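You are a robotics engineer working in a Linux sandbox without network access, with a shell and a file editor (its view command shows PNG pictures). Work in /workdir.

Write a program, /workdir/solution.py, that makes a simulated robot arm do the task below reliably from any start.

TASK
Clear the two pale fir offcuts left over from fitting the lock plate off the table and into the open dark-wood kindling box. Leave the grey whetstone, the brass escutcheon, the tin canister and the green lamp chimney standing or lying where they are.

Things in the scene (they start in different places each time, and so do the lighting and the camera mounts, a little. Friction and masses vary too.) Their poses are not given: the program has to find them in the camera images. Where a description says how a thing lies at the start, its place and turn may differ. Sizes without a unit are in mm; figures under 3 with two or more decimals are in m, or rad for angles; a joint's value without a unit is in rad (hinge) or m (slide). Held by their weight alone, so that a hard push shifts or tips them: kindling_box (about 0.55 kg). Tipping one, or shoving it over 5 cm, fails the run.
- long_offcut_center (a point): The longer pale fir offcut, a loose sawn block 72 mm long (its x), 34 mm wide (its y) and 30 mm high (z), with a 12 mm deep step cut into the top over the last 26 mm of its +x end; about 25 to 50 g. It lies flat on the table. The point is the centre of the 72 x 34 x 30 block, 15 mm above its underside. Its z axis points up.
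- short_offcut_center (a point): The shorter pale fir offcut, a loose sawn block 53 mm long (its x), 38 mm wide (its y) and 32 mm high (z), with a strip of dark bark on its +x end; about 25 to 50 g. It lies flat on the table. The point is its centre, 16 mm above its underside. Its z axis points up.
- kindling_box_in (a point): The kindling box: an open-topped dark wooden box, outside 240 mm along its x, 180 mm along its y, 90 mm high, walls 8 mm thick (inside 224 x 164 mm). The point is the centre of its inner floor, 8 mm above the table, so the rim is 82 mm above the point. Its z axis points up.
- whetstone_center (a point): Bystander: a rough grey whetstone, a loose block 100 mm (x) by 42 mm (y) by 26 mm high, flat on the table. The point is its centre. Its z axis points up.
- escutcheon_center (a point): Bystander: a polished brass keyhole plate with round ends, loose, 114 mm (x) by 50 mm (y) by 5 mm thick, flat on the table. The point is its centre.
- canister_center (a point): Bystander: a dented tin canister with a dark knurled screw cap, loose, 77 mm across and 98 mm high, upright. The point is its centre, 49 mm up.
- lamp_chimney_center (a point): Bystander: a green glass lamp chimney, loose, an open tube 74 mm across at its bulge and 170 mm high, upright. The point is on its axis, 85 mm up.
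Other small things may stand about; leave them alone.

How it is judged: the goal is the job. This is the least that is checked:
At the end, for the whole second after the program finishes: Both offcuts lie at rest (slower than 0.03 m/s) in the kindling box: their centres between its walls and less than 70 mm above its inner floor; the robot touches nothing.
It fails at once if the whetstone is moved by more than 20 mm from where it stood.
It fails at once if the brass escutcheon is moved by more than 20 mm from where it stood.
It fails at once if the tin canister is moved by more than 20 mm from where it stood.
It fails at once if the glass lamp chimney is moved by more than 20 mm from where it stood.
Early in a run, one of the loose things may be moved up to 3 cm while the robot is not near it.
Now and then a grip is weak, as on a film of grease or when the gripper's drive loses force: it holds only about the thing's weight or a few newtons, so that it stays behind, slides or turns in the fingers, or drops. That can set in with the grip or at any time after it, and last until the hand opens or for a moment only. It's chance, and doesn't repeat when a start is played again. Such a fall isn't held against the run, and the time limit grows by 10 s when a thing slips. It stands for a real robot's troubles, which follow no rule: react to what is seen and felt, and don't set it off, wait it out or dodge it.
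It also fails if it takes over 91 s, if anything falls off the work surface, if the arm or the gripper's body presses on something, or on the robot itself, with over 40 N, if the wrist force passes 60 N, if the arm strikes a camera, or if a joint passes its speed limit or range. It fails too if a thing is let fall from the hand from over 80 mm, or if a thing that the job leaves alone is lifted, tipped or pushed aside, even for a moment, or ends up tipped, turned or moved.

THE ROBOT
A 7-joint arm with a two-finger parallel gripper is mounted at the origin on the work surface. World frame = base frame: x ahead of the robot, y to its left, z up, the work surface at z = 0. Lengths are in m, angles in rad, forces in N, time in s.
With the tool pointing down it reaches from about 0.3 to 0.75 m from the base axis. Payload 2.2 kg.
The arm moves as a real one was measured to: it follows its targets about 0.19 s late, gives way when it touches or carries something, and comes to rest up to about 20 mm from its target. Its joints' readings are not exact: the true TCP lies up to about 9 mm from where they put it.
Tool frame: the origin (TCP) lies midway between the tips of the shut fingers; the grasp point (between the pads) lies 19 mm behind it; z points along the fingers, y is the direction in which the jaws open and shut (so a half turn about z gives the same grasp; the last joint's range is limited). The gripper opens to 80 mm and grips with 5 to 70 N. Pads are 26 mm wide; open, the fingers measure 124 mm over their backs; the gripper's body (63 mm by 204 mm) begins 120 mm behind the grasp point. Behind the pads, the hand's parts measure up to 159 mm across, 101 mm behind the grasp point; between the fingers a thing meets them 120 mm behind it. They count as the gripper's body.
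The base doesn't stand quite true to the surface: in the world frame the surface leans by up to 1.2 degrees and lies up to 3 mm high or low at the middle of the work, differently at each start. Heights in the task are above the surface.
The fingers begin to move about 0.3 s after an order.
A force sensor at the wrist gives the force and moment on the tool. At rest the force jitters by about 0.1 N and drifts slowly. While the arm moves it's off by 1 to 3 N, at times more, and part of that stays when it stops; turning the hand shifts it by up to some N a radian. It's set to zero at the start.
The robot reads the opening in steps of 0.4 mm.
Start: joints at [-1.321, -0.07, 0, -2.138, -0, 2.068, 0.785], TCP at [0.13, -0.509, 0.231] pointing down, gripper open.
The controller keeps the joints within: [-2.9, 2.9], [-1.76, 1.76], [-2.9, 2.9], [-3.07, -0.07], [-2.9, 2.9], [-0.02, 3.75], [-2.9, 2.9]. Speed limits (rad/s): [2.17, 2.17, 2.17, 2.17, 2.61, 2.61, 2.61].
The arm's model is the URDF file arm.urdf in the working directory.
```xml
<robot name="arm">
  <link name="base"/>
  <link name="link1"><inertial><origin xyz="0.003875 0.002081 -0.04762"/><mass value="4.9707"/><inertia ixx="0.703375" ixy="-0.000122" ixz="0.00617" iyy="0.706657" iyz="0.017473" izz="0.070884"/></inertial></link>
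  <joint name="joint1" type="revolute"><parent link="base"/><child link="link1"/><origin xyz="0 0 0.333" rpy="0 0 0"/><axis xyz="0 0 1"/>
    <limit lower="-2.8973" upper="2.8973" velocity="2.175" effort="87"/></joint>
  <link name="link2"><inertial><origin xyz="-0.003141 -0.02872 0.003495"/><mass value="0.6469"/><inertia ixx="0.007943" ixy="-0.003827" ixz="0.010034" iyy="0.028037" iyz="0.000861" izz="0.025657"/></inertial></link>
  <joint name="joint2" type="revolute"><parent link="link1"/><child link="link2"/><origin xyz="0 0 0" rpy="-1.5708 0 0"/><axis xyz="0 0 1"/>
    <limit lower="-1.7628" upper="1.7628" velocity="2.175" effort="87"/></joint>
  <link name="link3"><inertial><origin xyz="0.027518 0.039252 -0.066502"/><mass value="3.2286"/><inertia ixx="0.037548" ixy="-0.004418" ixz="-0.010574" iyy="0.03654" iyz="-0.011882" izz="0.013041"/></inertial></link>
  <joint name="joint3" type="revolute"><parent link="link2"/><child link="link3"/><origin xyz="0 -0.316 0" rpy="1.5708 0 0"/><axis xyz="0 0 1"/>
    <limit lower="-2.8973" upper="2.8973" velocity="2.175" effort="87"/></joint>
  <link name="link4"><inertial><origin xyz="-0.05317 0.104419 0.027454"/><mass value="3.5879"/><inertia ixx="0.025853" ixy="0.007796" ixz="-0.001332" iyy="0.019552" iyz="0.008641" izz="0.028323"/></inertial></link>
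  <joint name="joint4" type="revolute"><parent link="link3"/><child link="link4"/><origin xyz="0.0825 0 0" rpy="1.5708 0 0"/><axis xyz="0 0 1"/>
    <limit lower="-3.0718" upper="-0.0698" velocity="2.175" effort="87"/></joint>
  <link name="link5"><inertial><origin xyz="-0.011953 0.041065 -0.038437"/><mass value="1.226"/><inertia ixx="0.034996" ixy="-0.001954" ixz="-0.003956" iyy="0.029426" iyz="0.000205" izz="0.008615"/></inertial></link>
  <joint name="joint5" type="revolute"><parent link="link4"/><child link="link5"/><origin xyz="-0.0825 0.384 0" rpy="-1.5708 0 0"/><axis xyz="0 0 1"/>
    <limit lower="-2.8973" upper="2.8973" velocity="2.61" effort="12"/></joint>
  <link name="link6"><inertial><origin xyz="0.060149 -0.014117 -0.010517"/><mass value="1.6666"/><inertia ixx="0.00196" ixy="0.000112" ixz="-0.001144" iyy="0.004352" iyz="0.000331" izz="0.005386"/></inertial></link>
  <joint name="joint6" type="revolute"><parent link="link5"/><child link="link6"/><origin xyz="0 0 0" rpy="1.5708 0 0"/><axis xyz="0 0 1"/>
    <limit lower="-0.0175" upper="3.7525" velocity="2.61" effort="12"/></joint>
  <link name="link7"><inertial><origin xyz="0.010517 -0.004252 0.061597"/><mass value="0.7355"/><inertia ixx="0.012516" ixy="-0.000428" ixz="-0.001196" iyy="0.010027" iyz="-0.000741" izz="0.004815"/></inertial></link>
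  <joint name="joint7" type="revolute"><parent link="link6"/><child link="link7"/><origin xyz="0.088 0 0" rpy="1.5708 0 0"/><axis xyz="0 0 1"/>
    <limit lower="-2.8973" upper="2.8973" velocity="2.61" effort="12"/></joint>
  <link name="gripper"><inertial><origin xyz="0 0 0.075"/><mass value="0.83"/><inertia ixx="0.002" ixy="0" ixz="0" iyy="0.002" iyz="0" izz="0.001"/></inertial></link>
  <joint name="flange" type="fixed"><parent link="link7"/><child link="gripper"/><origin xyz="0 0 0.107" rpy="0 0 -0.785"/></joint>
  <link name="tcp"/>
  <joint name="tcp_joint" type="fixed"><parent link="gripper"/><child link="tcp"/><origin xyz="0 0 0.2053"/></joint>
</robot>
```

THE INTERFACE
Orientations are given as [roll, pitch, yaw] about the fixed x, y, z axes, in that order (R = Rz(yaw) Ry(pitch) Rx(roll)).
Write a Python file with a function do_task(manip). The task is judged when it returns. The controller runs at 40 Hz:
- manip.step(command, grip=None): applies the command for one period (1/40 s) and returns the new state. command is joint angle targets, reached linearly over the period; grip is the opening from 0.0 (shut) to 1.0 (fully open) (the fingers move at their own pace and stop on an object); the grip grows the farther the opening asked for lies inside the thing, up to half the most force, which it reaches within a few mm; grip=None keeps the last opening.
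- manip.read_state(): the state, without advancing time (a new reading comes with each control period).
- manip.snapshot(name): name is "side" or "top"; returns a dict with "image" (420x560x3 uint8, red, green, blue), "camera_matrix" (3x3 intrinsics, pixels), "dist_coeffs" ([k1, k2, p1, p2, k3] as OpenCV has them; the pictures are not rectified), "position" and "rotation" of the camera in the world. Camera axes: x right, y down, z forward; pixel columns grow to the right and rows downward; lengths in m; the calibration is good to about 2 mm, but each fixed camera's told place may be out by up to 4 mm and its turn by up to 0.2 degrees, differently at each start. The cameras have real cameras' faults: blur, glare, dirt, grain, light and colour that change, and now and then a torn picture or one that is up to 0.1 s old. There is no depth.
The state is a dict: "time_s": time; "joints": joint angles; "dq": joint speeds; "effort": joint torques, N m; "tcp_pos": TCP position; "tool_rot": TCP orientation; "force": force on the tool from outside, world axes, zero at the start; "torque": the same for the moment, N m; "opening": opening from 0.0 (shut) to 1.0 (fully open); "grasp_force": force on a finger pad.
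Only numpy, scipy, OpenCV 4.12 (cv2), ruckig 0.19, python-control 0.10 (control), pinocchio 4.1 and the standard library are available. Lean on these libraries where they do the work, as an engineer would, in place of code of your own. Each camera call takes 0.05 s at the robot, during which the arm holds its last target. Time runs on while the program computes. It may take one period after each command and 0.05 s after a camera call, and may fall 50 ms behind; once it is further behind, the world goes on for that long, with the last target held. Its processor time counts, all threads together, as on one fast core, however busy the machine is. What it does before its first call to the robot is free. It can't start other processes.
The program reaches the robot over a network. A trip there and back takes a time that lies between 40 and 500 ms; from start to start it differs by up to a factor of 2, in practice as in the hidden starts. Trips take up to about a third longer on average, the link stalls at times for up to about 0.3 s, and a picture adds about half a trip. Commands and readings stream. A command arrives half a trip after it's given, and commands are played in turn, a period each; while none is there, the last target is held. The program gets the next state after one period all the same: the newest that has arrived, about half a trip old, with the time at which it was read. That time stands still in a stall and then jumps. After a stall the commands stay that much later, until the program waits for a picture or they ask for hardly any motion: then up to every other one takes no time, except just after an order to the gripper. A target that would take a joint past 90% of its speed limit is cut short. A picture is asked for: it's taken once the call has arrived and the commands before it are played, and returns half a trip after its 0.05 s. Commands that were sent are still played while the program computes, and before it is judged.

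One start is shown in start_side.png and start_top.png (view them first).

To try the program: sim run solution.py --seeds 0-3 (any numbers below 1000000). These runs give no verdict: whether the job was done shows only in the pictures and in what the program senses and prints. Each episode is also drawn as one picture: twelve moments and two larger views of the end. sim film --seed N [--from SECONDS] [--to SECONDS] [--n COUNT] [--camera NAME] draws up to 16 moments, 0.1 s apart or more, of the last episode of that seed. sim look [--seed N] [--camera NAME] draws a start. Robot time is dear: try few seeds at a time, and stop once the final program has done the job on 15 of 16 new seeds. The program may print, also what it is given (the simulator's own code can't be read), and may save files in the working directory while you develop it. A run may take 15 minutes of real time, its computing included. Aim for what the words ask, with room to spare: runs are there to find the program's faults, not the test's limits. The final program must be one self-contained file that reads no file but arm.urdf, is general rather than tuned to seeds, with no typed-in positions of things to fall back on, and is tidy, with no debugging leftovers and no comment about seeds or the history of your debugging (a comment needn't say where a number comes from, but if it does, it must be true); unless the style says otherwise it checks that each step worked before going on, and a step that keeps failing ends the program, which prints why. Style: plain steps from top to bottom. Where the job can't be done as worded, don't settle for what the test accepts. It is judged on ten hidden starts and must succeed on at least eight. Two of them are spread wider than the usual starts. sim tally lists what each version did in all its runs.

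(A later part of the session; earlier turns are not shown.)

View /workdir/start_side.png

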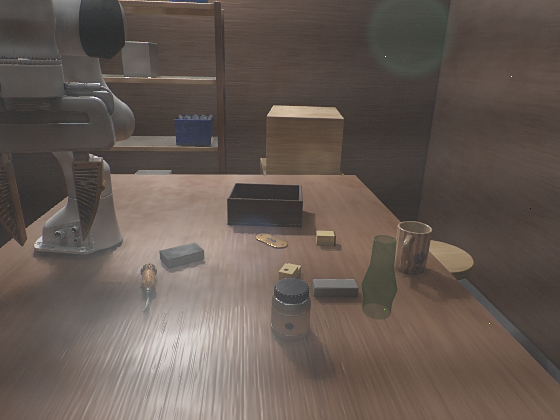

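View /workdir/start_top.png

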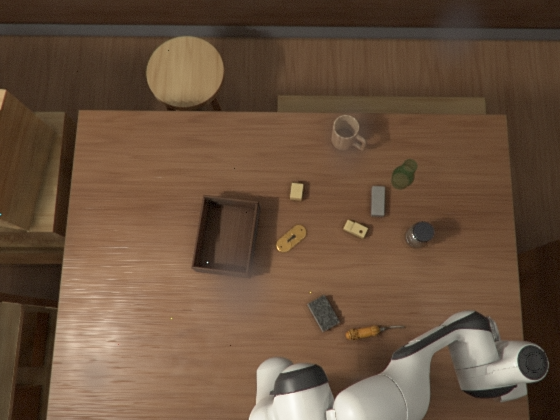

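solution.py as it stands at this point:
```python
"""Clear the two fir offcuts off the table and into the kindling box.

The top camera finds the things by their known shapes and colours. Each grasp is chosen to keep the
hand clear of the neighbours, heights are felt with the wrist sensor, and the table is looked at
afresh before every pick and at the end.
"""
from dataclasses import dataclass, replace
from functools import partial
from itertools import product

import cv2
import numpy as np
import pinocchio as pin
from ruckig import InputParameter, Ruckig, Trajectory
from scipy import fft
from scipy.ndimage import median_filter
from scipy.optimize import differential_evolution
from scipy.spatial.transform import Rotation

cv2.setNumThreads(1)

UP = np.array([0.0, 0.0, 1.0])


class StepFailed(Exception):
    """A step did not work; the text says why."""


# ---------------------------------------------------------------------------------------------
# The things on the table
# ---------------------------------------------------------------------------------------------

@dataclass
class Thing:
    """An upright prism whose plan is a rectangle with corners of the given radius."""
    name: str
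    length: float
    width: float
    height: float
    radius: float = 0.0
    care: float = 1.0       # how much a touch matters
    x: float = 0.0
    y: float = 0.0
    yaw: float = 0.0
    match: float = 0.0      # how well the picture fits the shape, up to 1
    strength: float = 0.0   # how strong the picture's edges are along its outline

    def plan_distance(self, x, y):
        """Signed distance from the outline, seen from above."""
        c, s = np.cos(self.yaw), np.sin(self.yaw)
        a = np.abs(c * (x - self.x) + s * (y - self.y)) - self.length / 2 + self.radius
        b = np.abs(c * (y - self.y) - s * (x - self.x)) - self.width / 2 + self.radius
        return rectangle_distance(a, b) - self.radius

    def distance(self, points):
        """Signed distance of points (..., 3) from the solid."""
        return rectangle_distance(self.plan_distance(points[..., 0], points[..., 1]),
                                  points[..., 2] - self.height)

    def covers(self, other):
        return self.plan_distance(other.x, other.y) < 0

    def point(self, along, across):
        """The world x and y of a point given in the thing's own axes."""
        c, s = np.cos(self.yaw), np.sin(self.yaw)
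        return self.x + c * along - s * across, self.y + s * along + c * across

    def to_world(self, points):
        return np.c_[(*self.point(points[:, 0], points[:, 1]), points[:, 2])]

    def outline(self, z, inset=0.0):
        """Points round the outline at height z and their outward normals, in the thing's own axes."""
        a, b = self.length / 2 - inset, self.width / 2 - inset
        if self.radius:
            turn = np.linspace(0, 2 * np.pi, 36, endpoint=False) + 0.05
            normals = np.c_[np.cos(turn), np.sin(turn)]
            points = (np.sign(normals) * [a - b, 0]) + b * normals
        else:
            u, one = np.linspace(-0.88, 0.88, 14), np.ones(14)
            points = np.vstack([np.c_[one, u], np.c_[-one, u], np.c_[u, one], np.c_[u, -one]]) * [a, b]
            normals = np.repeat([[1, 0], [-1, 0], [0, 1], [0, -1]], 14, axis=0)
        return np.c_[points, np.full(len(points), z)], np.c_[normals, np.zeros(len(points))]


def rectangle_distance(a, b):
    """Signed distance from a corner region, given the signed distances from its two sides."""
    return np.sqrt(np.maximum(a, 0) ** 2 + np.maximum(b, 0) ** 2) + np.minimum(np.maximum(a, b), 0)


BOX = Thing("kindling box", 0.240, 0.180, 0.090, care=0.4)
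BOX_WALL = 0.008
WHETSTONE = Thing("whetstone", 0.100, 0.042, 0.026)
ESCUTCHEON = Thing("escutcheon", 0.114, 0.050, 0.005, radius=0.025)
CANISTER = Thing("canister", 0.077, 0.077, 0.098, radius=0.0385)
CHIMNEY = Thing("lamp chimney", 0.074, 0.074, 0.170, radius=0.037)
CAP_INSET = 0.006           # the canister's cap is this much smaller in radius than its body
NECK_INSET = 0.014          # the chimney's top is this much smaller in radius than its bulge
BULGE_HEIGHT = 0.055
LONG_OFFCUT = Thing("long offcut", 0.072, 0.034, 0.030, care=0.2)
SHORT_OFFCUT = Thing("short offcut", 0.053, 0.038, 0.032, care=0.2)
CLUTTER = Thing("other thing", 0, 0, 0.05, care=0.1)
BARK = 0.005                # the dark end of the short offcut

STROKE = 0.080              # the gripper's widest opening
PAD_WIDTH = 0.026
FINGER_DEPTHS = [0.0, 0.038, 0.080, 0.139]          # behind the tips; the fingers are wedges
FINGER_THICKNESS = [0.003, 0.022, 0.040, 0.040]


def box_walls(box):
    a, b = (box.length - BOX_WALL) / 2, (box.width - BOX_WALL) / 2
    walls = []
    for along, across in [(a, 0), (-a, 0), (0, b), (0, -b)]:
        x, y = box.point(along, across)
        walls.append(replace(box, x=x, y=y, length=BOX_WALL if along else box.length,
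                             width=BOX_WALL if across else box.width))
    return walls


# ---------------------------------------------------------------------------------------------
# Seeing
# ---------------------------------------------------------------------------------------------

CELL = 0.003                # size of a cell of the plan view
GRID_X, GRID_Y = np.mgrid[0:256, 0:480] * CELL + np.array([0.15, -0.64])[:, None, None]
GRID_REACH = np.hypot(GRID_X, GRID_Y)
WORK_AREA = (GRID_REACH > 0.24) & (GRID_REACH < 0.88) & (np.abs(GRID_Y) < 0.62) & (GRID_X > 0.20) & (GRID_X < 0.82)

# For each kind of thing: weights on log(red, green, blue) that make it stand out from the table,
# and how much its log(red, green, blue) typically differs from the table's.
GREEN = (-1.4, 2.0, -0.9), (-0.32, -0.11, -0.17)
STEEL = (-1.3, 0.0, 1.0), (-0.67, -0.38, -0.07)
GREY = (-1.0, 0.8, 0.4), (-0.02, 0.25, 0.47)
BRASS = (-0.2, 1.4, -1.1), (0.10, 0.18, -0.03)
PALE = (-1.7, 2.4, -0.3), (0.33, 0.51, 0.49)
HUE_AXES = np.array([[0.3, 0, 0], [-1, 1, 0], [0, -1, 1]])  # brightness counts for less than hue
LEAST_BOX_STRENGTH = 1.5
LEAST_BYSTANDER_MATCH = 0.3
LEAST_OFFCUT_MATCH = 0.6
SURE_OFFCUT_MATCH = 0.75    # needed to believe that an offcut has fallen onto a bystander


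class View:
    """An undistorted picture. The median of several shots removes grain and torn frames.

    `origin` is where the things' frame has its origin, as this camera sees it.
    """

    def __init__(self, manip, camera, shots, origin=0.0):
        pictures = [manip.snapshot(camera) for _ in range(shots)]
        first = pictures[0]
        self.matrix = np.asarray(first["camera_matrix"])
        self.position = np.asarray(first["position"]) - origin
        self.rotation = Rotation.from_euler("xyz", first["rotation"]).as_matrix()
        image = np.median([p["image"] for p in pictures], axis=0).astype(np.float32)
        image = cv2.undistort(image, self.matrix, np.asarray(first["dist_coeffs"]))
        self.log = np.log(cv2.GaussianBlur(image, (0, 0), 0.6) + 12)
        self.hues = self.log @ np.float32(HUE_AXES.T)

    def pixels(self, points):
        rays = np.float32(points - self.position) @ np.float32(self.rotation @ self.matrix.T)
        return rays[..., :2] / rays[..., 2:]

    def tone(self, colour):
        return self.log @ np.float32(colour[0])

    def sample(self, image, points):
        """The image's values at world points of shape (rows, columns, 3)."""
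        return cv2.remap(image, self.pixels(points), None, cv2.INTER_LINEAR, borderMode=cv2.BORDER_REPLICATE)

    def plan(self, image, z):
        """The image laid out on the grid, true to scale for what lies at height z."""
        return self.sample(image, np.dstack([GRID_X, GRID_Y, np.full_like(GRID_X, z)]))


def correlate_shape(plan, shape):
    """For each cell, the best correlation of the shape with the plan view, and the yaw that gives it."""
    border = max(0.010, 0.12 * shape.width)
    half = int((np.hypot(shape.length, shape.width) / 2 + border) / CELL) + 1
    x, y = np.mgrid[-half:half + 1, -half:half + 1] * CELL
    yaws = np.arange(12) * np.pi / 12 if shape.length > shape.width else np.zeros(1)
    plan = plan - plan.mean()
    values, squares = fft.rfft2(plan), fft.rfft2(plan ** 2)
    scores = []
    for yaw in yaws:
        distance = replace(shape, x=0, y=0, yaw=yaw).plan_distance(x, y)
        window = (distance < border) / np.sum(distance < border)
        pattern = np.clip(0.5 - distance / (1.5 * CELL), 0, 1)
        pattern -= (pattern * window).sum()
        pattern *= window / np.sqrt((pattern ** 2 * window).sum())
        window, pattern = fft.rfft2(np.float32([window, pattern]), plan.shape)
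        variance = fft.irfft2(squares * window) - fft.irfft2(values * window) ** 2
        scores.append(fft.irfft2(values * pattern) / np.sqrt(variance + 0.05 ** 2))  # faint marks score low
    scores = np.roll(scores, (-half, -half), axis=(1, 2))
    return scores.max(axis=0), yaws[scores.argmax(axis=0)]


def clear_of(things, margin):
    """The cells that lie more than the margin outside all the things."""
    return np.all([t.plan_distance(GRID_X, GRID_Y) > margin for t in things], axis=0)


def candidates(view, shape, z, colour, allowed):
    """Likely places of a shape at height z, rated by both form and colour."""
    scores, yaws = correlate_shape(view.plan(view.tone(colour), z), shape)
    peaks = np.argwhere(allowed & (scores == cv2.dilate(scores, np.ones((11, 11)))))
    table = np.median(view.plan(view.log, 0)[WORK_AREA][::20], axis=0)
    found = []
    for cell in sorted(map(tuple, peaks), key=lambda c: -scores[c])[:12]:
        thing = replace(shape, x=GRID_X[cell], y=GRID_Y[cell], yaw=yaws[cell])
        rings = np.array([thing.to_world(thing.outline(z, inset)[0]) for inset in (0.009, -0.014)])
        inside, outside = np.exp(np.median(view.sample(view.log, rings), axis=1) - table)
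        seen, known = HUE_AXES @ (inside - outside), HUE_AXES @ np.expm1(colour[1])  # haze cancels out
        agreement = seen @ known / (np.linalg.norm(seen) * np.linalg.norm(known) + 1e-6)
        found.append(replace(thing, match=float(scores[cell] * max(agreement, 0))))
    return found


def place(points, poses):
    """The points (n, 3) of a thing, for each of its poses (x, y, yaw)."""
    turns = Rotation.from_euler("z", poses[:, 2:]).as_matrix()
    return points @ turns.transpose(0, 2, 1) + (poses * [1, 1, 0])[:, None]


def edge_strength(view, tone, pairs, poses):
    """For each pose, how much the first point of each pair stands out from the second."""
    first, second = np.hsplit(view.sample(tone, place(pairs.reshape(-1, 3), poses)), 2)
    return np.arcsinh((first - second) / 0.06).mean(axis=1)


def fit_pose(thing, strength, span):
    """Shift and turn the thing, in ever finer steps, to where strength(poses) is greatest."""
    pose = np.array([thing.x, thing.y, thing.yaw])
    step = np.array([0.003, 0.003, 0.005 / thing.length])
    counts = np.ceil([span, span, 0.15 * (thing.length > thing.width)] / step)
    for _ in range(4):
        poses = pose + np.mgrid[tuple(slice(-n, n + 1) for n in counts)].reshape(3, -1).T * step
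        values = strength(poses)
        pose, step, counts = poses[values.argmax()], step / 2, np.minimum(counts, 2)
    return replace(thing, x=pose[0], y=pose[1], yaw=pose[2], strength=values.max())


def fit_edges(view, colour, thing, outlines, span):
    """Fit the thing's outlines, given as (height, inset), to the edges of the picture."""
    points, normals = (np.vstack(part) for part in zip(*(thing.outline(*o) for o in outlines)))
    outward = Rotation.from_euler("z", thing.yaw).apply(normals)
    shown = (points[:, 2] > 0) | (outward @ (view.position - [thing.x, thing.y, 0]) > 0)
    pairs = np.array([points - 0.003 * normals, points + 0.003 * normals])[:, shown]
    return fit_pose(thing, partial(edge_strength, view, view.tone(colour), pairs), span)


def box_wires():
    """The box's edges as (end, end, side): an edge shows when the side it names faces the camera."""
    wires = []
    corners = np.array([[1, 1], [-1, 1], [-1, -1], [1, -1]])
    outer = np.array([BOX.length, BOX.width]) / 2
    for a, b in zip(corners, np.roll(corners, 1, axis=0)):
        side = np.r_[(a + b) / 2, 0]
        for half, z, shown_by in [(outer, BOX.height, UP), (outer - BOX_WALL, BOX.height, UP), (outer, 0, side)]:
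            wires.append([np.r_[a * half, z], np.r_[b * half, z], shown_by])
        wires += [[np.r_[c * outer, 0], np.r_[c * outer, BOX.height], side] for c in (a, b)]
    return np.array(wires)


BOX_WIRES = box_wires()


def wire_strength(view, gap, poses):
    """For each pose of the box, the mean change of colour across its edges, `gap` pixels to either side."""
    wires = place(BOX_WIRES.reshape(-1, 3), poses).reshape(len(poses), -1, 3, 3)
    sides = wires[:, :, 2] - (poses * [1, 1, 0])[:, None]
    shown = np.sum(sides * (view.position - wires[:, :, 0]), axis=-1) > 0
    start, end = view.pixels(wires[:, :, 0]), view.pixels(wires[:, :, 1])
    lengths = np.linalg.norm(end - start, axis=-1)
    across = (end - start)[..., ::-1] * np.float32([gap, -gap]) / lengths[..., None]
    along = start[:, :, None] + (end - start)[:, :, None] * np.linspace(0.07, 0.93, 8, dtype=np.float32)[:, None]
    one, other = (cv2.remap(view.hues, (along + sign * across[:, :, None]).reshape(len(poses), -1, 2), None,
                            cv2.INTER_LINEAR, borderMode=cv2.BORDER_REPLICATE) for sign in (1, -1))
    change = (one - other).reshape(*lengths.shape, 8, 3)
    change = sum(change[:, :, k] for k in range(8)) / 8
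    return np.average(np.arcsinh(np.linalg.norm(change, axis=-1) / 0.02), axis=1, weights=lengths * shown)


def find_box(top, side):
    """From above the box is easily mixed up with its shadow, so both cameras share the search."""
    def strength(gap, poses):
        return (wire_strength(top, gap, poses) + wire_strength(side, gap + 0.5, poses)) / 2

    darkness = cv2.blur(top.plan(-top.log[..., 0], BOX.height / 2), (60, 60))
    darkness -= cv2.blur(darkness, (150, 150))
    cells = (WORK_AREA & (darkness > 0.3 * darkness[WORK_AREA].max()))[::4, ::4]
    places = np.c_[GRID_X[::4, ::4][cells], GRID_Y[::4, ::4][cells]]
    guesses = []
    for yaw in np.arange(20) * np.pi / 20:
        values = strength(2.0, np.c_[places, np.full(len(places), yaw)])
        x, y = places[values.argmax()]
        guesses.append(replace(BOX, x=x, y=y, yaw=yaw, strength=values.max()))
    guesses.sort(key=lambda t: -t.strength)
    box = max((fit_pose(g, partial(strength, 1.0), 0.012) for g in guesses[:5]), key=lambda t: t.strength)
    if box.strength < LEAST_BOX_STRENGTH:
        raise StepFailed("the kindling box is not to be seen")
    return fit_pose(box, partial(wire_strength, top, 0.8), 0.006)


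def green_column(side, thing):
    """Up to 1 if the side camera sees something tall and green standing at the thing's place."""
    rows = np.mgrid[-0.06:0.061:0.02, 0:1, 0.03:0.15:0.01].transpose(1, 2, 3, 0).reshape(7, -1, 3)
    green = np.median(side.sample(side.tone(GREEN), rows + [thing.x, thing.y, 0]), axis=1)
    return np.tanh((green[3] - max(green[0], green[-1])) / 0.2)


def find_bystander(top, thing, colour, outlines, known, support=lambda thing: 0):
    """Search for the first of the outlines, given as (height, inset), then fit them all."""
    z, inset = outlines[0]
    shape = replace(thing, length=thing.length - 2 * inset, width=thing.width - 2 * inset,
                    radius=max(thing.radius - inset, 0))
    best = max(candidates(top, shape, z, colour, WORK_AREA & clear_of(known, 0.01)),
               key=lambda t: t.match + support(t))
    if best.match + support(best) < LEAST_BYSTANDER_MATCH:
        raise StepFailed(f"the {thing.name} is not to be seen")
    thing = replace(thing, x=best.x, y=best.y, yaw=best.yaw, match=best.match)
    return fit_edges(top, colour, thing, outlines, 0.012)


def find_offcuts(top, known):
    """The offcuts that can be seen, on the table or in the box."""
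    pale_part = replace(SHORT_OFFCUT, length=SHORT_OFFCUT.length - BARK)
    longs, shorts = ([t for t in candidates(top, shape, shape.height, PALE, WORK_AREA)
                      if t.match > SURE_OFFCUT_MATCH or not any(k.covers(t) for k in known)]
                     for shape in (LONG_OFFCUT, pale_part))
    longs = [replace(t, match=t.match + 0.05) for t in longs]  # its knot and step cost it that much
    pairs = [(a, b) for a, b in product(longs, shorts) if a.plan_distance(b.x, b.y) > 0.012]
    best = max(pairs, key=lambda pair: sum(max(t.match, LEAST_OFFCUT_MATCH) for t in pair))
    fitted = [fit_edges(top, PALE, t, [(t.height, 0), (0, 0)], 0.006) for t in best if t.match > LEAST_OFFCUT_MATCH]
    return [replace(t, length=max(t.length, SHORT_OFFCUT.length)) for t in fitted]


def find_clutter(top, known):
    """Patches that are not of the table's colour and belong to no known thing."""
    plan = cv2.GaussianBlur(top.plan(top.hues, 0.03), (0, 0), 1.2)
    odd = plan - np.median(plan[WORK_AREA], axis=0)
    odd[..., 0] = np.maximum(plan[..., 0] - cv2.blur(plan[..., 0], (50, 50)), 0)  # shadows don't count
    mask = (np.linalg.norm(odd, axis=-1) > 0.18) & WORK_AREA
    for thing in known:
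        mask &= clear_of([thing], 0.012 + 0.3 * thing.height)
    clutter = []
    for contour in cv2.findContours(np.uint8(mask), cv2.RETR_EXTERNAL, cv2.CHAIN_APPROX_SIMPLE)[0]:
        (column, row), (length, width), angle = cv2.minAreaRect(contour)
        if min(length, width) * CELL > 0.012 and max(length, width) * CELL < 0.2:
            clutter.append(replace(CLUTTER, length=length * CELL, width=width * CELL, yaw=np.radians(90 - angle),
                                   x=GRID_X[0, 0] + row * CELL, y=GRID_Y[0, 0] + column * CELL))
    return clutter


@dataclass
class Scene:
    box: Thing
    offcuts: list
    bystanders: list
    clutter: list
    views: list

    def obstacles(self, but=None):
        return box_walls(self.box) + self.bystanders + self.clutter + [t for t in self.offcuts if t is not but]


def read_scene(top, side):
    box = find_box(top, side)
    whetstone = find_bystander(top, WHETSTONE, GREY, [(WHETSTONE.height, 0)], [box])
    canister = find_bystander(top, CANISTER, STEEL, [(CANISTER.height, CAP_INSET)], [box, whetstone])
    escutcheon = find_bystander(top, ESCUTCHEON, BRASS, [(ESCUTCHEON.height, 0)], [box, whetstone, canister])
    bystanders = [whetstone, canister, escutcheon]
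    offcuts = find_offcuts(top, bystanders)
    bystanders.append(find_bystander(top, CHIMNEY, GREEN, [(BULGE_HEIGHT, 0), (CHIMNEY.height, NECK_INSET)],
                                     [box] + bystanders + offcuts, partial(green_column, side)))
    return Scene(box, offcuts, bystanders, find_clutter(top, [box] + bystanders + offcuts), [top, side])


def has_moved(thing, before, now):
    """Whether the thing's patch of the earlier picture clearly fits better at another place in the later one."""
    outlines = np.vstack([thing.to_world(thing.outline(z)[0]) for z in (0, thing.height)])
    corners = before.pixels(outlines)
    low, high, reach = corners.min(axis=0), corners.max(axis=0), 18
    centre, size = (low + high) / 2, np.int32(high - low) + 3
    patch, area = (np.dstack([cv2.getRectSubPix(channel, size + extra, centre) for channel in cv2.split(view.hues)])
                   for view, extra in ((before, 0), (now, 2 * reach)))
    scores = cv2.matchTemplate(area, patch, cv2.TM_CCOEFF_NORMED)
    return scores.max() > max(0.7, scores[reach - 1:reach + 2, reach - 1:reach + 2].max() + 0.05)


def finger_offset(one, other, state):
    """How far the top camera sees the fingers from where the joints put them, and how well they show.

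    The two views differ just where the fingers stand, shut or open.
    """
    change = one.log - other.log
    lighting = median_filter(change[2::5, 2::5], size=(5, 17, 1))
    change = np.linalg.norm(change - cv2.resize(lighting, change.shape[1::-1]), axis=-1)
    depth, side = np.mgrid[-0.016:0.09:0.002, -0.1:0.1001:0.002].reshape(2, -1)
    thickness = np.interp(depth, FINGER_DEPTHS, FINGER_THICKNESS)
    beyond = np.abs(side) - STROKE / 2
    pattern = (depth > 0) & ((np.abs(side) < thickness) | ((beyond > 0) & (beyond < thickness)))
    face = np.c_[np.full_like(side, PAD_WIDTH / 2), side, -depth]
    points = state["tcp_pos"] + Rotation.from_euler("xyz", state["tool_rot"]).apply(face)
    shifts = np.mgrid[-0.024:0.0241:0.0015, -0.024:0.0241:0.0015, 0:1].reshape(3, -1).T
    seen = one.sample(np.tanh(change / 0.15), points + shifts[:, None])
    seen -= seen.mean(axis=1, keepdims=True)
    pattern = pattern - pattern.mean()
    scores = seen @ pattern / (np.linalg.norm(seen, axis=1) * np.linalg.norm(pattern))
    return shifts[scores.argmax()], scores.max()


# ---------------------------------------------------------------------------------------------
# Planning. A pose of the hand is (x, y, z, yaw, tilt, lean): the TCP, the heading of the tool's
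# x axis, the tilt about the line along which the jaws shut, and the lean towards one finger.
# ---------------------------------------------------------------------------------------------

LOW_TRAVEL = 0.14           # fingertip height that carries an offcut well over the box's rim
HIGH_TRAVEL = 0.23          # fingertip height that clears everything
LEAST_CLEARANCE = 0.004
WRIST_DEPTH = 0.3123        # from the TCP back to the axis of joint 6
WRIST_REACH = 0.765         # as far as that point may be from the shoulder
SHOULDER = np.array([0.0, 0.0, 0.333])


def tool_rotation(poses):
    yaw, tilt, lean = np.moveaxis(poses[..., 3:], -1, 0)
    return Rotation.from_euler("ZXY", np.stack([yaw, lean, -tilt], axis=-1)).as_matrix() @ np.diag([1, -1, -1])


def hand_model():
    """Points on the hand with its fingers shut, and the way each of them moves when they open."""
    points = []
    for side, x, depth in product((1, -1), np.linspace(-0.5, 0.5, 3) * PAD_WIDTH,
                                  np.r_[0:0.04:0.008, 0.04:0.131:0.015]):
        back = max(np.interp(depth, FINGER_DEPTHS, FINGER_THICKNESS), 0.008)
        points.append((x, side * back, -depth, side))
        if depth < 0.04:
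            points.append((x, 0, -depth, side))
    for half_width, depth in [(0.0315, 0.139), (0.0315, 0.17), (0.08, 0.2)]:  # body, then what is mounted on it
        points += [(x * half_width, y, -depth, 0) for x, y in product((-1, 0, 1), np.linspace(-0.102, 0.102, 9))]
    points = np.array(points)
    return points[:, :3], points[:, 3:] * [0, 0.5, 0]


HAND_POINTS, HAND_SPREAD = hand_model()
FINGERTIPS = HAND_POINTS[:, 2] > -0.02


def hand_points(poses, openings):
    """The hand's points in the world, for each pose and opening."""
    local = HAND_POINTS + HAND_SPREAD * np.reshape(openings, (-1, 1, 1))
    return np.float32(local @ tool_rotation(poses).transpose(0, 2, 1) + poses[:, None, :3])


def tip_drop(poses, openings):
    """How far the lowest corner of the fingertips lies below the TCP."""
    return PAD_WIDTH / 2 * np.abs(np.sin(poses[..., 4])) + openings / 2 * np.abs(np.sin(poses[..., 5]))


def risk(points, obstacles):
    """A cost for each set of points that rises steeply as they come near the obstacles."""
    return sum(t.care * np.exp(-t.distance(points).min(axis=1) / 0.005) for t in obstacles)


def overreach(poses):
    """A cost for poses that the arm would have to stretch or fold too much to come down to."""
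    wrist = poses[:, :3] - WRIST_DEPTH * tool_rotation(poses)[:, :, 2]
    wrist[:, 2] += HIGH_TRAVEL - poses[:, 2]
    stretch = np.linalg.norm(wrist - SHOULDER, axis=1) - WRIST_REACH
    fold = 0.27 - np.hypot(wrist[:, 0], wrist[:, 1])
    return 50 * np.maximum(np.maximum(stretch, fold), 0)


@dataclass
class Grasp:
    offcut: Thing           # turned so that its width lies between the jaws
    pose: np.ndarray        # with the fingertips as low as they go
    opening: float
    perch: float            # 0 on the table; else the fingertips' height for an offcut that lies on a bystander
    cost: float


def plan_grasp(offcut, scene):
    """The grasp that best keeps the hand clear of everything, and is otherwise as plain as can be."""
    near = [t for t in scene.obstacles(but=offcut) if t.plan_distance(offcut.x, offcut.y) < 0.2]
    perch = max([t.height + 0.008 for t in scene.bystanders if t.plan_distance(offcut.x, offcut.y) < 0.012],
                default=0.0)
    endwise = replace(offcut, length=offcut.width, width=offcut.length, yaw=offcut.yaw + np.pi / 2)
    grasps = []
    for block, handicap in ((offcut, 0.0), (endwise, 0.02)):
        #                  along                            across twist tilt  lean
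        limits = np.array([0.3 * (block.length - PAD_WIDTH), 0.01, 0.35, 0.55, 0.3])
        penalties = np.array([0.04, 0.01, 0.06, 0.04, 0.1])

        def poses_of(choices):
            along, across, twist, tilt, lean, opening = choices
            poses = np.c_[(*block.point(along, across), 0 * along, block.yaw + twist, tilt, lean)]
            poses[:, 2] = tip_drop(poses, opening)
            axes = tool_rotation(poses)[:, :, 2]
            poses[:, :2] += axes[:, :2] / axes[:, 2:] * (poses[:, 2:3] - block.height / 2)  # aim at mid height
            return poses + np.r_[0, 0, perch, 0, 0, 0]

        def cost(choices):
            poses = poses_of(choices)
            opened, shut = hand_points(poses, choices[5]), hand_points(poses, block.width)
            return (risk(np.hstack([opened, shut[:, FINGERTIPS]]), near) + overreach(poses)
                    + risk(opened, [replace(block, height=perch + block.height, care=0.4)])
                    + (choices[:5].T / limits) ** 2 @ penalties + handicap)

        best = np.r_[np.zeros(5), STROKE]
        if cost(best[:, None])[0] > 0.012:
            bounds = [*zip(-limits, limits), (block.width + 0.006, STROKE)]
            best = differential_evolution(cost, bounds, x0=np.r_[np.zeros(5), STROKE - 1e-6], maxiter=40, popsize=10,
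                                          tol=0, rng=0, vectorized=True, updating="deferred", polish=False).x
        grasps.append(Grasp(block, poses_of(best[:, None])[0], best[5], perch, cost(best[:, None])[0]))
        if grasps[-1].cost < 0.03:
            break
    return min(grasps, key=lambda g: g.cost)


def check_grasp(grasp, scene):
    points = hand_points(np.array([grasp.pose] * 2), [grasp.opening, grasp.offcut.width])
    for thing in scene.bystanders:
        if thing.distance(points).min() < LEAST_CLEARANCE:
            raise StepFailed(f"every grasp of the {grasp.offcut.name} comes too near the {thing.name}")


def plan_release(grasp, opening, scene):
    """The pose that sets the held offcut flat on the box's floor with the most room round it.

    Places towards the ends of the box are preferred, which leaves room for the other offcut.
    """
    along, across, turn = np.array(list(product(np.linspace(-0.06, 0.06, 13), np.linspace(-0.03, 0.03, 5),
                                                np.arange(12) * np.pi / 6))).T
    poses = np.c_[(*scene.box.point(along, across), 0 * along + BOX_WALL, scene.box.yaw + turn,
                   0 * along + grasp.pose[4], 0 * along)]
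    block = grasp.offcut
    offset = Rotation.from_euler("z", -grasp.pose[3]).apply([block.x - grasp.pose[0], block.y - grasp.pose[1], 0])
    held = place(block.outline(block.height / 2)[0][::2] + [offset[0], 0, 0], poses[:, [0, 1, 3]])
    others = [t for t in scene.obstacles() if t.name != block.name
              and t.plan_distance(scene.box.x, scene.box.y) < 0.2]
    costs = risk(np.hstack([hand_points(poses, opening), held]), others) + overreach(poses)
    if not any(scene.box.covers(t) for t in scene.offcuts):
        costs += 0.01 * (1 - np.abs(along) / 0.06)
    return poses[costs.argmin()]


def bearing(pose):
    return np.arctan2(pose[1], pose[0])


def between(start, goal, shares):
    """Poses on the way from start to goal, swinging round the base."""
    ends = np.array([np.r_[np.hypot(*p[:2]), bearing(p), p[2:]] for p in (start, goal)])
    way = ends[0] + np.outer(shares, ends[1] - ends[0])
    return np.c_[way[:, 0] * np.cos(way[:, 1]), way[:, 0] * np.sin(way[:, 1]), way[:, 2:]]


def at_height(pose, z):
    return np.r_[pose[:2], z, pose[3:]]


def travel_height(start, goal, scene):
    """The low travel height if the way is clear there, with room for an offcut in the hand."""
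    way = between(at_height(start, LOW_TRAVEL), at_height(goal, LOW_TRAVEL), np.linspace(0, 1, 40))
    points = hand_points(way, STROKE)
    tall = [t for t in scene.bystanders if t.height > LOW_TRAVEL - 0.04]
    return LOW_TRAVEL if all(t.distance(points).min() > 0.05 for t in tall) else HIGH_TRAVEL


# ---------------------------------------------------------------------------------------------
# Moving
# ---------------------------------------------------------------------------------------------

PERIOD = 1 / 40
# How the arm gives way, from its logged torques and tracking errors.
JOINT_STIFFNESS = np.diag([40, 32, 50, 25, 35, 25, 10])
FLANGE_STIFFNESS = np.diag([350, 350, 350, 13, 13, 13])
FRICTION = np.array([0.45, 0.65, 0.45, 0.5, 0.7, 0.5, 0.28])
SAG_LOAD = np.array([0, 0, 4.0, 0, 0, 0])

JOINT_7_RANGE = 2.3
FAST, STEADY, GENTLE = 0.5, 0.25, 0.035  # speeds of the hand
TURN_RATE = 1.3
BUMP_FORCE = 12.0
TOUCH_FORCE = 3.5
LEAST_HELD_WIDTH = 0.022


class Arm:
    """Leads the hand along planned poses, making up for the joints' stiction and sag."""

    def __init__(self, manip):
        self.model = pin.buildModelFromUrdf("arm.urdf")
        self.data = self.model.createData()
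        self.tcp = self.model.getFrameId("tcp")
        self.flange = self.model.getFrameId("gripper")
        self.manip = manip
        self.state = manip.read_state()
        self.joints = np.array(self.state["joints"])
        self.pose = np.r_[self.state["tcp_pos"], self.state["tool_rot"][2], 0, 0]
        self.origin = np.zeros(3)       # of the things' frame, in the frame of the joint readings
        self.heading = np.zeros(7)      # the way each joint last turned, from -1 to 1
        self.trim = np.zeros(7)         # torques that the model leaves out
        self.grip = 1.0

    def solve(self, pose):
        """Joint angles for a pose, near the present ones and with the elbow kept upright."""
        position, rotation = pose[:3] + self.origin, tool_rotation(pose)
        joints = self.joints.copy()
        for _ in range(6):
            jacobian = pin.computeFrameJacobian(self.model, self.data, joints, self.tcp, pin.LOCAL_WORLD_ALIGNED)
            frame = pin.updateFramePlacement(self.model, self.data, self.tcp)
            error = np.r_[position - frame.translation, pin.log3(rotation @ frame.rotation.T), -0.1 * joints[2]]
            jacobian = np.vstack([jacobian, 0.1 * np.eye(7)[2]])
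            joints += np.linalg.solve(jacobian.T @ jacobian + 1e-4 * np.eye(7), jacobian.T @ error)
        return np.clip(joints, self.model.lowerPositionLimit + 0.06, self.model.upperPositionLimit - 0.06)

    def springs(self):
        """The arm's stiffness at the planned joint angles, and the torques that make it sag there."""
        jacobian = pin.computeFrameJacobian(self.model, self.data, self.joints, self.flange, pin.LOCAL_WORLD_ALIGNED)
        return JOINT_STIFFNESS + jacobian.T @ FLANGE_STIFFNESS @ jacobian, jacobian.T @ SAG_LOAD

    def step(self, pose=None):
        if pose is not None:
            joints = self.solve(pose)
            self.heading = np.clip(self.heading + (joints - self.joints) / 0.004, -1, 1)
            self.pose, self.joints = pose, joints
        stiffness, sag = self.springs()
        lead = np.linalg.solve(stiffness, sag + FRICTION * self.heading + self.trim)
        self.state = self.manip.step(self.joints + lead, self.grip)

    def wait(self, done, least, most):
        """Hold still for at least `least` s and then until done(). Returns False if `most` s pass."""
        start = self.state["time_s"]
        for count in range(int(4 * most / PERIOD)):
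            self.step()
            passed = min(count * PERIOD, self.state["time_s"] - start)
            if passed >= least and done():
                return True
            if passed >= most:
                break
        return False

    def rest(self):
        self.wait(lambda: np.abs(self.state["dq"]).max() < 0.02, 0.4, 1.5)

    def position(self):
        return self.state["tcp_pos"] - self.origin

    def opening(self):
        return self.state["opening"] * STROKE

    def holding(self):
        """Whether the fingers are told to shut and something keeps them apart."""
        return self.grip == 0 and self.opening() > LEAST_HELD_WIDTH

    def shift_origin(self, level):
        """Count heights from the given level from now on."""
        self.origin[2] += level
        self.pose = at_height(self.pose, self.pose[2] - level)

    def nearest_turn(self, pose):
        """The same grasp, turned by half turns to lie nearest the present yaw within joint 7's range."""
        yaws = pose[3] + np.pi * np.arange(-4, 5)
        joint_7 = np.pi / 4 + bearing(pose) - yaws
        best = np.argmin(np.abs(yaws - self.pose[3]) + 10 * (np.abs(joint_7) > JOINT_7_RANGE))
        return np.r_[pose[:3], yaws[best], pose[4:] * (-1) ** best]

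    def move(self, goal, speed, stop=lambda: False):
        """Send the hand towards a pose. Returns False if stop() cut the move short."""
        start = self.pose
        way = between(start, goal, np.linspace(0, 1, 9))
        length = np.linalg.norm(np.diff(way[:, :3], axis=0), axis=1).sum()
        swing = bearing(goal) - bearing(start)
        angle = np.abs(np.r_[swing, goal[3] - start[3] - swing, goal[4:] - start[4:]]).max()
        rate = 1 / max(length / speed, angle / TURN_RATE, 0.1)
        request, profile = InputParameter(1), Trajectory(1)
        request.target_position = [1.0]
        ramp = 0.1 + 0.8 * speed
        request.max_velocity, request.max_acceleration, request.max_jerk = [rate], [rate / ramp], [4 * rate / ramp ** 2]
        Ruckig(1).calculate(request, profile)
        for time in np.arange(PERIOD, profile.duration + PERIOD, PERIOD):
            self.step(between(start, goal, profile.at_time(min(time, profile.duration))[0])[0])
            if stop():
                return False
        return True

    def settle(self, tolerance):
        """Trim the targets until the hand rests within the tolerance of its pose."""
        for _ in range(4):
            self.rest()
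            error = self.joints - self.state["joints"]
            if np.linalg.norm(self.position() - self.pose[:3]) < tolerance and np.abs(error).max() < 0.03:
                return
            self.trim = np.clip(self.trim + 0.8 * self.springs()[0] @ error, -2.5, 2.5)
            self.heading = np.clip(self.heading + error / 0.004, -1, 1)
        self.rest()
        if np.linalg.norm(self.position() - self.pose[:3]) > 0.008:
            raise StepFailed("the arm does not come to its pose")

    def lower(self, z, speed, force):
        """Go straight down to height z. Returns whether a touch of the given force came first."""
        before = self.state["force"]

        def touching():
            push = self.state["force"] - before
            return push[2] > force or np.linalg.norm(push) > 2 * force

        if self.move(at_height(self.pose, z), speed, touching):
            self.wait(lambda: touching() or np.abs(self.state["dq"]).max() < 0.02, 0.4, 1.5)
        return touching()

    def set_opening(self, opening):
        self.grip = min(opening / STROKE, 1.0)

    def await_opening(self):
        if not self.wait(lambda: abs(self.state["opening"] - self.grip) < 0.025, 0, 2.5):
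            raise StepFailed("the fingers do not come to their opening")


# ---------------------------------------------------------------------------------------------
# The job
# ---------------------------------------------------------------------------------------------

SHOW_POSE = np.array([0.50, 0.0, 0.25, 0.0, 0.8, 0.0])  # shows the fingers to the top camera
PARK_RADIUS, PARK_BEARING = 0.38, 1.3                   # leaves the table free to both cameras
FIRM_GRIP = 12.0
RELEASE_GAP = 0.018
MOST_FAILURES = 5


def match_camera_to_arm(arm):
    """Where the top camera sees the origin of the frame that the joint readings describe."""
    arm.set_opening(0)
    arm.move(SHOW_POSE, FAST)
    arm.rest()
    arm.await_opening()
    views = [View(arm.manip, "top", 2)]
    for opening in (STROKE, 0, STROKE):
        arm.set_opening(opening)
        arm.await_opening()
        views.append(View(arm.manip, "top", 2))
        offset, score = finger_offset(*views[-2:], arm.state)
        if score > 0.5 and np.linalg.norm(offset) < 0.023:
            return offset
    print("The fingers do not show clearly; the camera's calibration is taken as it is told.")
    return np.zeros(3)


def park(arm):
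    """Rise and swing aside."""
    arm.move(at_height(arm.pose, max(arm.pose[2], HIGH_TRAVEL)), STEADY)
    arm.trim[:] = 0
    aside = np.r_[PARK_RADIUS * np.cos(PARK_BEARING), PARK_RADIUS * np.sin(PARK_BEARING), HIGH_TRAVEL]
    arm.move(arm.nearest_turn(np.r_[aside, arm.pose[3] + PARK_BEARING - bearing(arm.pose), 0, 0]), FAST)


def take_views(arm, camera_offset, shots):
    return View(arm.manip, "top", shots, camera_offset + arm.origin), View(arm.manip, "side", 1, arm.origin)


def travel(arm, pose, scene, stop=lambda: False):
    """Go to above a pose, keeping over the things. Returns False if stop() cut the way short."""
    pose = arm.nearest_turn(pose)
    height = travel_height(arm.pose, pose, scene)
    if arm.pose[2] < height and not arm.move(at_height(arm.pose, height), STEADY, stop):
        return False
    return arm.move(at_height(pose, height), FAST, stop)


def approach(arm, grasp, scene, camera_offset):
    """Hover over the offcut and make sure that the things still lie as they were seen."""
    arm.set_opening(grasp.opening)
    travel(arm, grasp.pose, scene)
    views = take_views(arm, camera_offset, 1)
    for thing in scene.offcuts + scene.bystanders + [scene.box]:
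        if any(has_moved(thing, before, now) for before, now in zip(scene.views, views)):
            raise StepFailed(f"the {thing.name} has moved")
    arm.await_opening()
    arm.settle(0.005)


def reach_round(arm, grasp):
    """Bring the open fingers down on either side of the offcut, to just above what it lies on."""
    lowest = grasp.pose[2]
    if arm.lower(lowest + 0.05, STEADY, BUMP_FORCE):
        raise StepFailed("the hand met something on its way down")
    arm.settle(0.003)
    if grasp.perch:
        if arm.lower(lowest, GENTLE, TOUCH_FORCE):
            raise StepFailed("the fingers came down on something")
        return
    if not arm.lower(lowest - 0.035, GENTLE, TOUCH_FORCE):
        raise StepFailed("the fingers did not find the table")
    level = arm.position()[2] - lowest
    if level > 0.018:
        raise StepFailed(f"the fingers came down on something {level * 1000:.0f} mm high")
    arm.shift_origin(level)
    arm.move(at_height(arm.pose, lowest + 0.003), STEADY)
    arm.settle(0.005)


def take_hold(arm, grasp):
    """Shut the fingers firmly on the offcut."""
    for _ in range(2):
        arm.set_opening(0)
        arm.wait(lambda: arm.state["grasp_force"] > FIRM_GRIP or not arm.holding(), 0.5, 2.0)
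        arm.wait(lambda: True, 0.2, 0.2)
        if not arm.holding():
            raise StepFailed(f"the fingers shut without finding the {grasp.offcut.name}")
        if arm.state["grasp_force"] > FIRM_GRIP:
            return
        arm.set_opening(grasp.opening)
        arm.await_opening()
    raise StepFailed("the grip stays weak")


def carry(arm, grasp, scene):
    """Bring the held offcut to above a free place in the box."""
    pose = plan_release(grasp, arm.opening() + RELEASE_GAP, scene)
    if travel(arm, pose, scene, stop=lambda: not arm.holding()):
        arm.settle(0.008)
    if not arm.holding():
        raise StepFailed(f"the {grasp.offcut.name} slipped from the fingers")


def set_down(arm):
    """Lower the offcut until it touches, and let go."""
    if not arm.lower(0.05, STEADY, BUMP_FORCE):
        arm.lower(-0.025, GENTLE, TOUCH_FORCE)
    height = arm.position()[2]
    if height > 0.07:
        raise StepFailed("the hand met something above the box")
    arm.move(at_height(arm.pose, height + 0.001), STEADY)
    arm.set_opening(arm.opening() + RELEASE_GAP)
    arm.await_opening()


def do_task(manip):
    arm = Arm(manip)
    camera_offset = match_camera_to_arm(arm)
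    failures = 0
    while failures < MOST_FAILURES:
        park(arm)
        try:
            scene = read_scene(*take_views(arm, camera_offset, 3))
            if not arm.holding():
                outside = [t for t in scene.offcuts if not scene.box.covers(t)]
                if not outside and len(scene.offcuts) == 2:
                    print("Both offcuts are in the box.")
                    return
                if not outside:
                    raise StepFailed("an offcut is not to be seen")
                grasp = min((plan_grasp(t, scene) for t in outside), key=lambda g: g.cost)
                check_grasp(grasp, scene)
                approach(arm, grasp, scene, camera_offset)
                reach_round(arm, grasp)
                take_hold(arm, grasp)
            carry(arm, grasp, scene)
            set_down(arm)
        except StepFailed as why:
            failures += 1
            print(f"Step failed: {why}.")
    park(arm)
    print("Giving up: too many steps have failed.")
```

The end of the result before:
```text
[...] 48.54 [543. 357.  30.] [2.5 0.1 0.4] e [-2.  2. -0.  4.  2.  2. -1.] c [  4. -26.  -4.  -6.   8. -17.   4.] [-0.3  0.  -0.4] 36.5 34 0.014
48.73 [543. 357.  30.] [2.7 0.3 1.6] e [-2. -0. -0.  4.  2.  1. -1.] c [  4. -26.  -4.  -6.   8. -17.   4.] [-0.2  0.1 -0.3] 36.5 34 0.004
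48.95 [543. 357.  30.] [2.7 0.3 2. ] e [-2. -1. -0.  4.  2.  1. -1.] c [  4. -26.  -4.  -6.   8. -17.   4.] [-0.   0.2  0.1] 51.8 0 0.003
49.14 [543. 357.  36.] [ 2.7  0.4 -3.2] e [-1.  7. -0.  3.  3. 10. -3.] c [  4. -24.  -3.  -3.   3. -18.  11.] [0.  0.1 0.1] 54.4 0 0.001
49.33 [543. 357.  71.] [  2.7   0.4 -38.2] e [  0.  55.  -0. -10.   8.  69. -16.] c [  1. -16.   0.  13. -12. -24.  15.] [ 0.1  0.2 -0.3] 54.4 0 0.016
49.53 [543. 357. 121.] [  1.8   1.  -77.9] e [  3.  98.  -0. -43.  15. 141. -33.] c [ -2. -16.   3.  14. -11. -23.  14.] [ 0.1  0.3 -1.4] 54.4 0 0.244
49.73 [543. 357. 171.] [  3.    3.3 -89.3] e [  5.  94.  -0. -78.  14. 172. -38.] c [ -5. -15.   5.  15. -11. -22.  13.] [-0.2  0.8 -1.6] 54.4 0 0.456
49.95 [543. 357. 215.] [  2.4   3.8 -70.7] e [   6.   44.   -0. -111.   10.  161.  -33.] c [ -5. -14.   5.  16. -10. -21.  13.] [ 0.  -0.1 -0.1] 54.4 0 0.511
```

```bash
cd /workdir; cat > ed.py <<'E'
def edit(p,*pairs):
    s=open(p).read()
    for a,b in pairs:
        assert a in s,(p,a); s=s.replace(a,b)
    open(p,'w').write(s)
E
python - <<'E'
from ed import edit
s=open('src/d_plan.py').read(); s=s[:s.index('def travel_height')]+'''def travel_heights(start, goal, scene):
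    """The lowest heights to leave and to arrive at that keep the hand well away from the tall things."""
    tall = [t for t in scene.bystanders if t.height > LOW_TRAVEL - 0.04]
    for leave, arrive in product((max(start[2], LOW_TRAVEL), HIGH_TRAVEL), (LOW_TRAVEL, HIGH_TRAVEL)):
        way = between(at_height(start, leave), at_height(goal, arrive), np.linspace(0, 1, 40))
        if all(t.distance(hand_points(way, STROKE)).min() > 0.045 for t in tall):
            break
    return leave, arrive


'''
open('src/d_plan.py','w').write(s)
edit('src/f_task.py',("""    height = travel_height(arm.pose, pose, scene)
    if arm.pose[2] < height and not arm.move(at_height(arm.pose, height), STEADY, stop):
        return False
    return arm.move(at_height(pose, height), FAST, stop)""","""    leave, arrive = travel_heights(arm.pose, pose, scene)
    return arm.move(at_height(arm.pose, leave), STEADY, stop) and arm.move(at_height(pose, arrive), FAST, stop)"""))
E
cat src/*.py > solution.py; time (for s in 29 25 72 88 117; do sim run dev.py --seeds $s; done)
```

```text
seed 29: ran (56.38 s, 2.01 s of it while the program computed)
  peaks (forces smoothed over 0.04 s; joint_speed as a share of its limit): {'wrist_N': 10.83, 'joint_speed': 0.54}
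  printed:
      5.3 finger_offset (array([-4.5, -1.5,  0. ]), np.float64(0.9))
      9.4 read_scene kindli(622,389,169|2.12) long o(418,-388,76|0.92) short (570,28,108|0.87) whetst(447,-21,116|0.91) canist(514,-387,0|0.88) escutc(609,-283,73|0.76) lamp c(680,-453,0|0.68)
      9.6 check_grasp short offcut [0.57  0.028 0.    1.885 0.    0.   ] open 0.080 cost 0.006
     13.3 approach err [ 1.2 -2.7  1.3]
     18.5 reach_round floor 3.7 err [2.  0.5 1.8] F [-1.3 -1.1 -0.3]
     19.8 take_hold 35.8 35N
     23.3 carry [0.602 0.393 0.14  0.855 0.    0.   ] err [-4.2  3.3  3.2] 35.8 35N
     27.6 set_down at [600.6 398.    9.9] F [-1.5 -0.3 -0. ]
     32.3 read_scene kindli(621,383,169|2.01) long o(418,-386,76|0.94) short (596,396,49|0.82) whetst(447,-21,115|0.91) canist(513,-386,0|0.87) escutc(609,-283,73|0.76) lamp c(679,-452,0|0.68)
     32.5 check_grasp long offcut [ 0.413 -0.392  0.008  1.265  0.425 -0.073] open 0.072 cost 0.113
     36.9 approach err [-1.  -1.5  1.8]
     42.0 reach_round floor 7.8 err [ 1.6 -1.6  2.4] F [-1.5 -0.5  0.1]
     43.1 take_hold 32.4 35N
     47.0 carry [ 0.657  0.361  0.14   2.426 -0.425  0.   ] err [-3.3  0.8  3.4] 32.4 35N
     50.4 set_down at [657.  360.7  35.4] F [-1.1 -1.7  0.5]
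     55.0 read_scene kindli(616,360,171|1.44) long o(654,354,139|0.83) short (595,395,49|0.82) whetst(446,-21,115|0.90) canist(513,-385,0|0.87) escutc(608,-282,74|0.76) lamp c(678,-451,0|0.69)
    Both offcuts are in the box.
    log 2
seed 29 drawn, picture: /workdir/pics/film_23_29.png
1 run
seed 25: ran (56.38 s, 2.25 s of it while the program computed)
  peaks (forces smoothed over 0.04 s; joint_speed as a share of its limit): {'wrist_N': 13.89, 'joint_speed': 0.57}
  printed:
      5.4 finger_offset (array([-7.5,  0. ,  0. ]), np.float64(0.87))
      9.7 read_scene kindli(596,149,174|2.07) long o(368,-257,72|0.92) short (517,-19,132|0.83) whetst(645,-15,12|0.87) canist(512,-464,0|0.90) escutc(647,-270,157|0.75) lamp c(690,-398,0|0.69)
      9.8 check_grasp long offcut [ 0.368 -0.257  0.     1.257  0.     0.   ] open 0.080 cost 0.004
     13.8 approach err [-0.8 -1.5  1.1]
     18.8 reach_round floor 6.7 err [ 2.8 -0.2  1.6] F [ 0.3 -0.   0.3]
     20.1 take_hold 32.4 34N
     23.2 carry [0.615 0.147 0.14  0.947 0.    0.   ] err [-1.1  5.   3. ] 32.4 34N
     27.4 set_down at [616.6 152.2  10.3] F [ 0.2  0.2 -0.2]
     32.9 read_scene kindli(600,142,174|2.02) long o(609,147,57|0.78) short (516,-19,132|0.83) whetst(643,-15,11|0.87) canist(511,-462,0|0.89) escutc(646,-267,158|0.76) lamp c(687,-396,0|0.67)
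     33.0 check_grasp short offcut [ 0.515 -0.018  0.004  2.298  0.134 -0.055] open 0.080 cost 0.024
     36.6 approach err [ 0.8 -2.6  0.9]
     42.0 reach_round floor 2.5 err [2.5 0.7 2.1] F [-0.   0.4 -0.1]
     43.2 take_hold 36.5 35N
     45.8 carry [ 0.541  0.148  0.14   3.031 -0.134 -0.   ] err [0.6 3.9 2.1] 36.5 35N
     49.8 set_down at [541.4 148.6  24.6] F [0.1 0.5 0. ]
     55.0 read_scene kindli(601,142,174|2.09) long o(610,148,57|0.78) short (543,146,172|0.75) whetst(644,-15,11|0.87) canist(511,-463,0|0.89) escutc(648,-269,159|0.77) lamp c(688,-398,0|0.68)
    Both offcuts are in the box.
    log 3
seed 25 drawn, picture: /workdir/pics/film_24_25.png
1 run
seed 72: ran (63.13 s, 3.78 s of it while the program computed)
  peaks (forces smoothed over 0.04 s; joint_speed as a share of its limit): {'wrist_N': 10.71, 'joint_speed': 0.52}
  printed:
      4.9 finger_offset (array([0. , 1.5, 0. ]), np.float64(0.9))
      8.5 read_scene kindli(557,273,162|1.65) long o(484,106,164|0.64) short (570,-148,90|0.80) whetst(618,-22,11|0.84) canist(542,-412,0|0.86) escutc(493,-232,143|0.67) lamp c(678,-379,0|0.64)
      8.7 check_grasp short offcut [ 0.57  -0.148  0.     1.571  0.     0.   ] open 0.080 cost 0.006
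     12.3 approach err [ 0.9 -2.7  1.2]
     17.3 reach_round floor 3.9 err [ 2.1 -0.5  2.8] F [-0.5  0.1  0.3]
     18.4 take_hold 35.8 35N
     21.5 carry [0.538 0.279 0.14  1.778 0.    0.   ] err [-2.6  3.9  4.3] 35.8 35N
     25.8 set_down at [537.9 284.1  15. ] F [-0.3  0.3  0.1]
     30.2 read_scene kindli(557,272,162|1.64) long o(483,105,164|0.63) whetst(617,-22,10|0.84) canist(542,-411,0|0.87) escutc(492,-231,143|0.67) lamp c(677,-378,0|0.64)
     30.3 check_grasp long offcut [ 4.980e-01  1.020e-01  1.000e-03  3.162e+00 -8.500e-02  7.000e-03] open 0.069 cost 0.215
     33.7 approach err [ 0.7 -3.1  1. ]
     38.7 reach_round floor 1.2 err [1.3 0.8 1.8] F [-0.4 -0.2  0.4]
     39.7 take_hold 33.5 33N
     43.9 carry [ 0.538  0.279  0.14   0.728 -0.085  0.   ] err [ 0.6 -0.7  3.4] 33.5 33N
     46.9 set_down at [539.9 280.2  47.6] F [-0.3  0.5  0.2]
     51.1 read_scene kindli(558,272,162|1.69) whetst(618,-22,11|0.83) canist(543,-411,0|0.86) escutc(492,-232,144|0.67) lamp c(678,-379,0|0.64)
    Step failed: an offcut is not to be seen.
     53.5 read_scene kindli(558,272,162|1.67) whetst(618,-22,11|0.85) canist(543,-411,0|0.87) escutc(492,-232,144|0.66) lamp c(678,-379,0|0.64)
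    Step failed: an offcut is not to be seen.
     55.8 read_scene kindli(558,272,162|1.69) whetst(618,-22,11|0.84) canist(543,-411,0|0.85) escutc(492,-232,144|0.66) lamp c(678,-379,0|0.64)
    Step failed: an offcut is not to be seen.
     58.3 read_scene kindli(557,273,162|1.68) whetst(618,-22,11|0.84) canist(543,-411,0|0.86) escutc(492,-232,144|0.67) lamp c(678,-379,0|0.64)
    Step failed: an offcut is not to be seen.
     60.6 read_scene kindli(558,272,162|1.68) whetst(618,-22,11|0.84) canist(543,-411,0|0.87) escutc(493,-232,143|0.67) lamp c(678,-379,0|0.64)
    Step failed: an offcut is not to be seen.
    Giving up: too many steps have failed.
    log 4
seed 72 drawn, picture: /workdir/pics/film_25_72.png
1 run
seed 88: ran (56.08 s, 2.35 s of it while the program computed)
  peaks (forces smoothed over 0.04 s; joint_speed as a share of its limit): {'wrist_N': 11.38, 'joint_speed': 0.52}
  printed:
      5.4 finger_offset (array([-4.5,  3. ,  0. ]), np.float64(0.84))
      9.5 read_scene kindli(533,387,9|2.14) long o(570,-18,61|0.81) short (556,-242,66|0.88) whetst(463,-54,129|0.86) canist(486,-448,0|0.90) escutc(463,-239,150|0.78) lamp c(669,-468,0|0.44)
      9.7 check_grasp long offcut [ 0.57  -0.018  0.     1.065  0.     0.   ] open 0.080 cost 0.004
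     13.2 approach err [ 0.9 -2.9  1.2]
     18.3 reach_round floor 4.0 err [2.1 0.1 1.8] F [-0.8  0.3  0.1]
     19.6 take_hold 31.6 35N
     22.6 carry [0.513 0.384 0.14  2.244 0.    0.   ] err [-3.3  3.3  3.9] 31.6 35N
     26.6 set_down at [511.3 388.5  21.3] F [-1.  -0.2 -0.2]
     31.1 read_scene kindli(531,386,9|2.11) long o(516,386,130|0.69) short (556,-241,65|0.87) whetst(462,-54,129|0.85) canist(486,-447,0|0.90) escutc(463,-238,148|0.78) lamp c(666,-467,0|0.48)
     31.2 check_grasp short offcut [ 0.558 -0.236  0.003  0.949  0.133  0.035] open 0.080 cost 0.072
     35.4 approach err [ 0.4 -2.5  1.2]
     41.5 reach_round floor 0.8 err [-1.5  0.9 -0.9] F [-0.8  0.3  0.1]
     42.8 take_hold 37.7 33N
     46.4 carry [0.591 0.395 0.14  0.675 0.133 0.   ] err [-4.7 -1.8 -0.2] 37.7 33N
     50.0 set_down at [588.7 392.3  22.3] F [-0.5  0.4 -0.2]
     54.7 read_scene kindli(532,386,9|2.13) long o(518,387,130|0.70) short (589,390,44|0.67) whetst(462,-54,129|0.85) canist(486,-448,0|0.90) escutc(463,-239,149|0.78) lamp c(668,-467,0|0.46)
    Both offcuts are in the box.
    log 5
seed 88 drawn, picture: /workdir/pics/film_26_88.png
1 run
seed 117: ran (53.74 s, 2.08 s of it while the program computed)
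  peaks (forces smoothed over 0.04 s; joint_speed as a share of its limit): {'wrist_N': 12.46, 'joint_speed': 0.61}
  printed:
      5.6 finger_offset (array([-9. ,  4.5,  0. ]), np.float64(0.7))
      9.6 read_scene kindli(519,260,-7|2.06) long o(542,93,21|0.90) short (543,-112,7|0.88) whetst(590,-228,65|0.88) canist(544,-457,0|0.89) escutc(446,-276,109|0.81) lamp c(621,-378,0|0.73)
      9.7 check_grasp short offcut [ 0.543 -0.112  0.     0.13   0.     0.   ] open 0.080 cost 0.009
     13.7 approach err [-0.2 -2.9  1.2]
     18.8 reach_round floor 2.8 err [2.2 0.9 1.5] F [ 0.2  1.  -0.2]
     20.0 take_hold 35.8 35N
     23.0 carry [0.539 0.257 0.14  0.933 0.    0.   ] err [-2.7  4.8  3.7] 35.8 35N
     27.0 set_down at [538.5 263.1  21.2] F [-0.4  1.4 -0. ]
     31.8 read_scene kindli(519,259,173|2.09) long o(542,93,21|0.88) short (540,263,51|0.72) whetst(590,-228,64|0.88) canist(544,-456,0|0.89) escutc(444,-276,110|0.82) lamp c(620,-377,0|0.73)
     32.0 check_grasp long offcut [0.542 0.093 0.006 0.436 0.297 0.056] open 0.075 cost 0.040
     35.7 approach err [-0.2 -2.8  0.1]
     40.1 reach_round floor 4.6 err [ 0.5  0.9 -0.8] F [-0.1  1.3  0.3]
     41.4 take_hold 32.4 35N
     44.6 carry [ 0.461  0.281  0.14  -0.637 -0.297 -0.   ] err [-0.  -1.6  0.2] 32.4 35N
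     47.9 set_down at [462.6 280.8  36.8] F [ 0.3  0.5 -0.2]
     52.3 read_scene kindli(519,259,173|2.07) long o(463,281,141|0.77) short (539,262,50|0.72) whetst(590,-228,65|0.88) canist(544,-455,0|0.88) escutc(447,-274,103|0.82) lamp c(619,-376,0|0.72)
    Both offcuts are in the box.
    log 6
seed 117 drawn, picture: /workdir/pics/film_27_117.png
1 run

real	11m41.431s
user	0m0.206s
sys	0m0.082s
```

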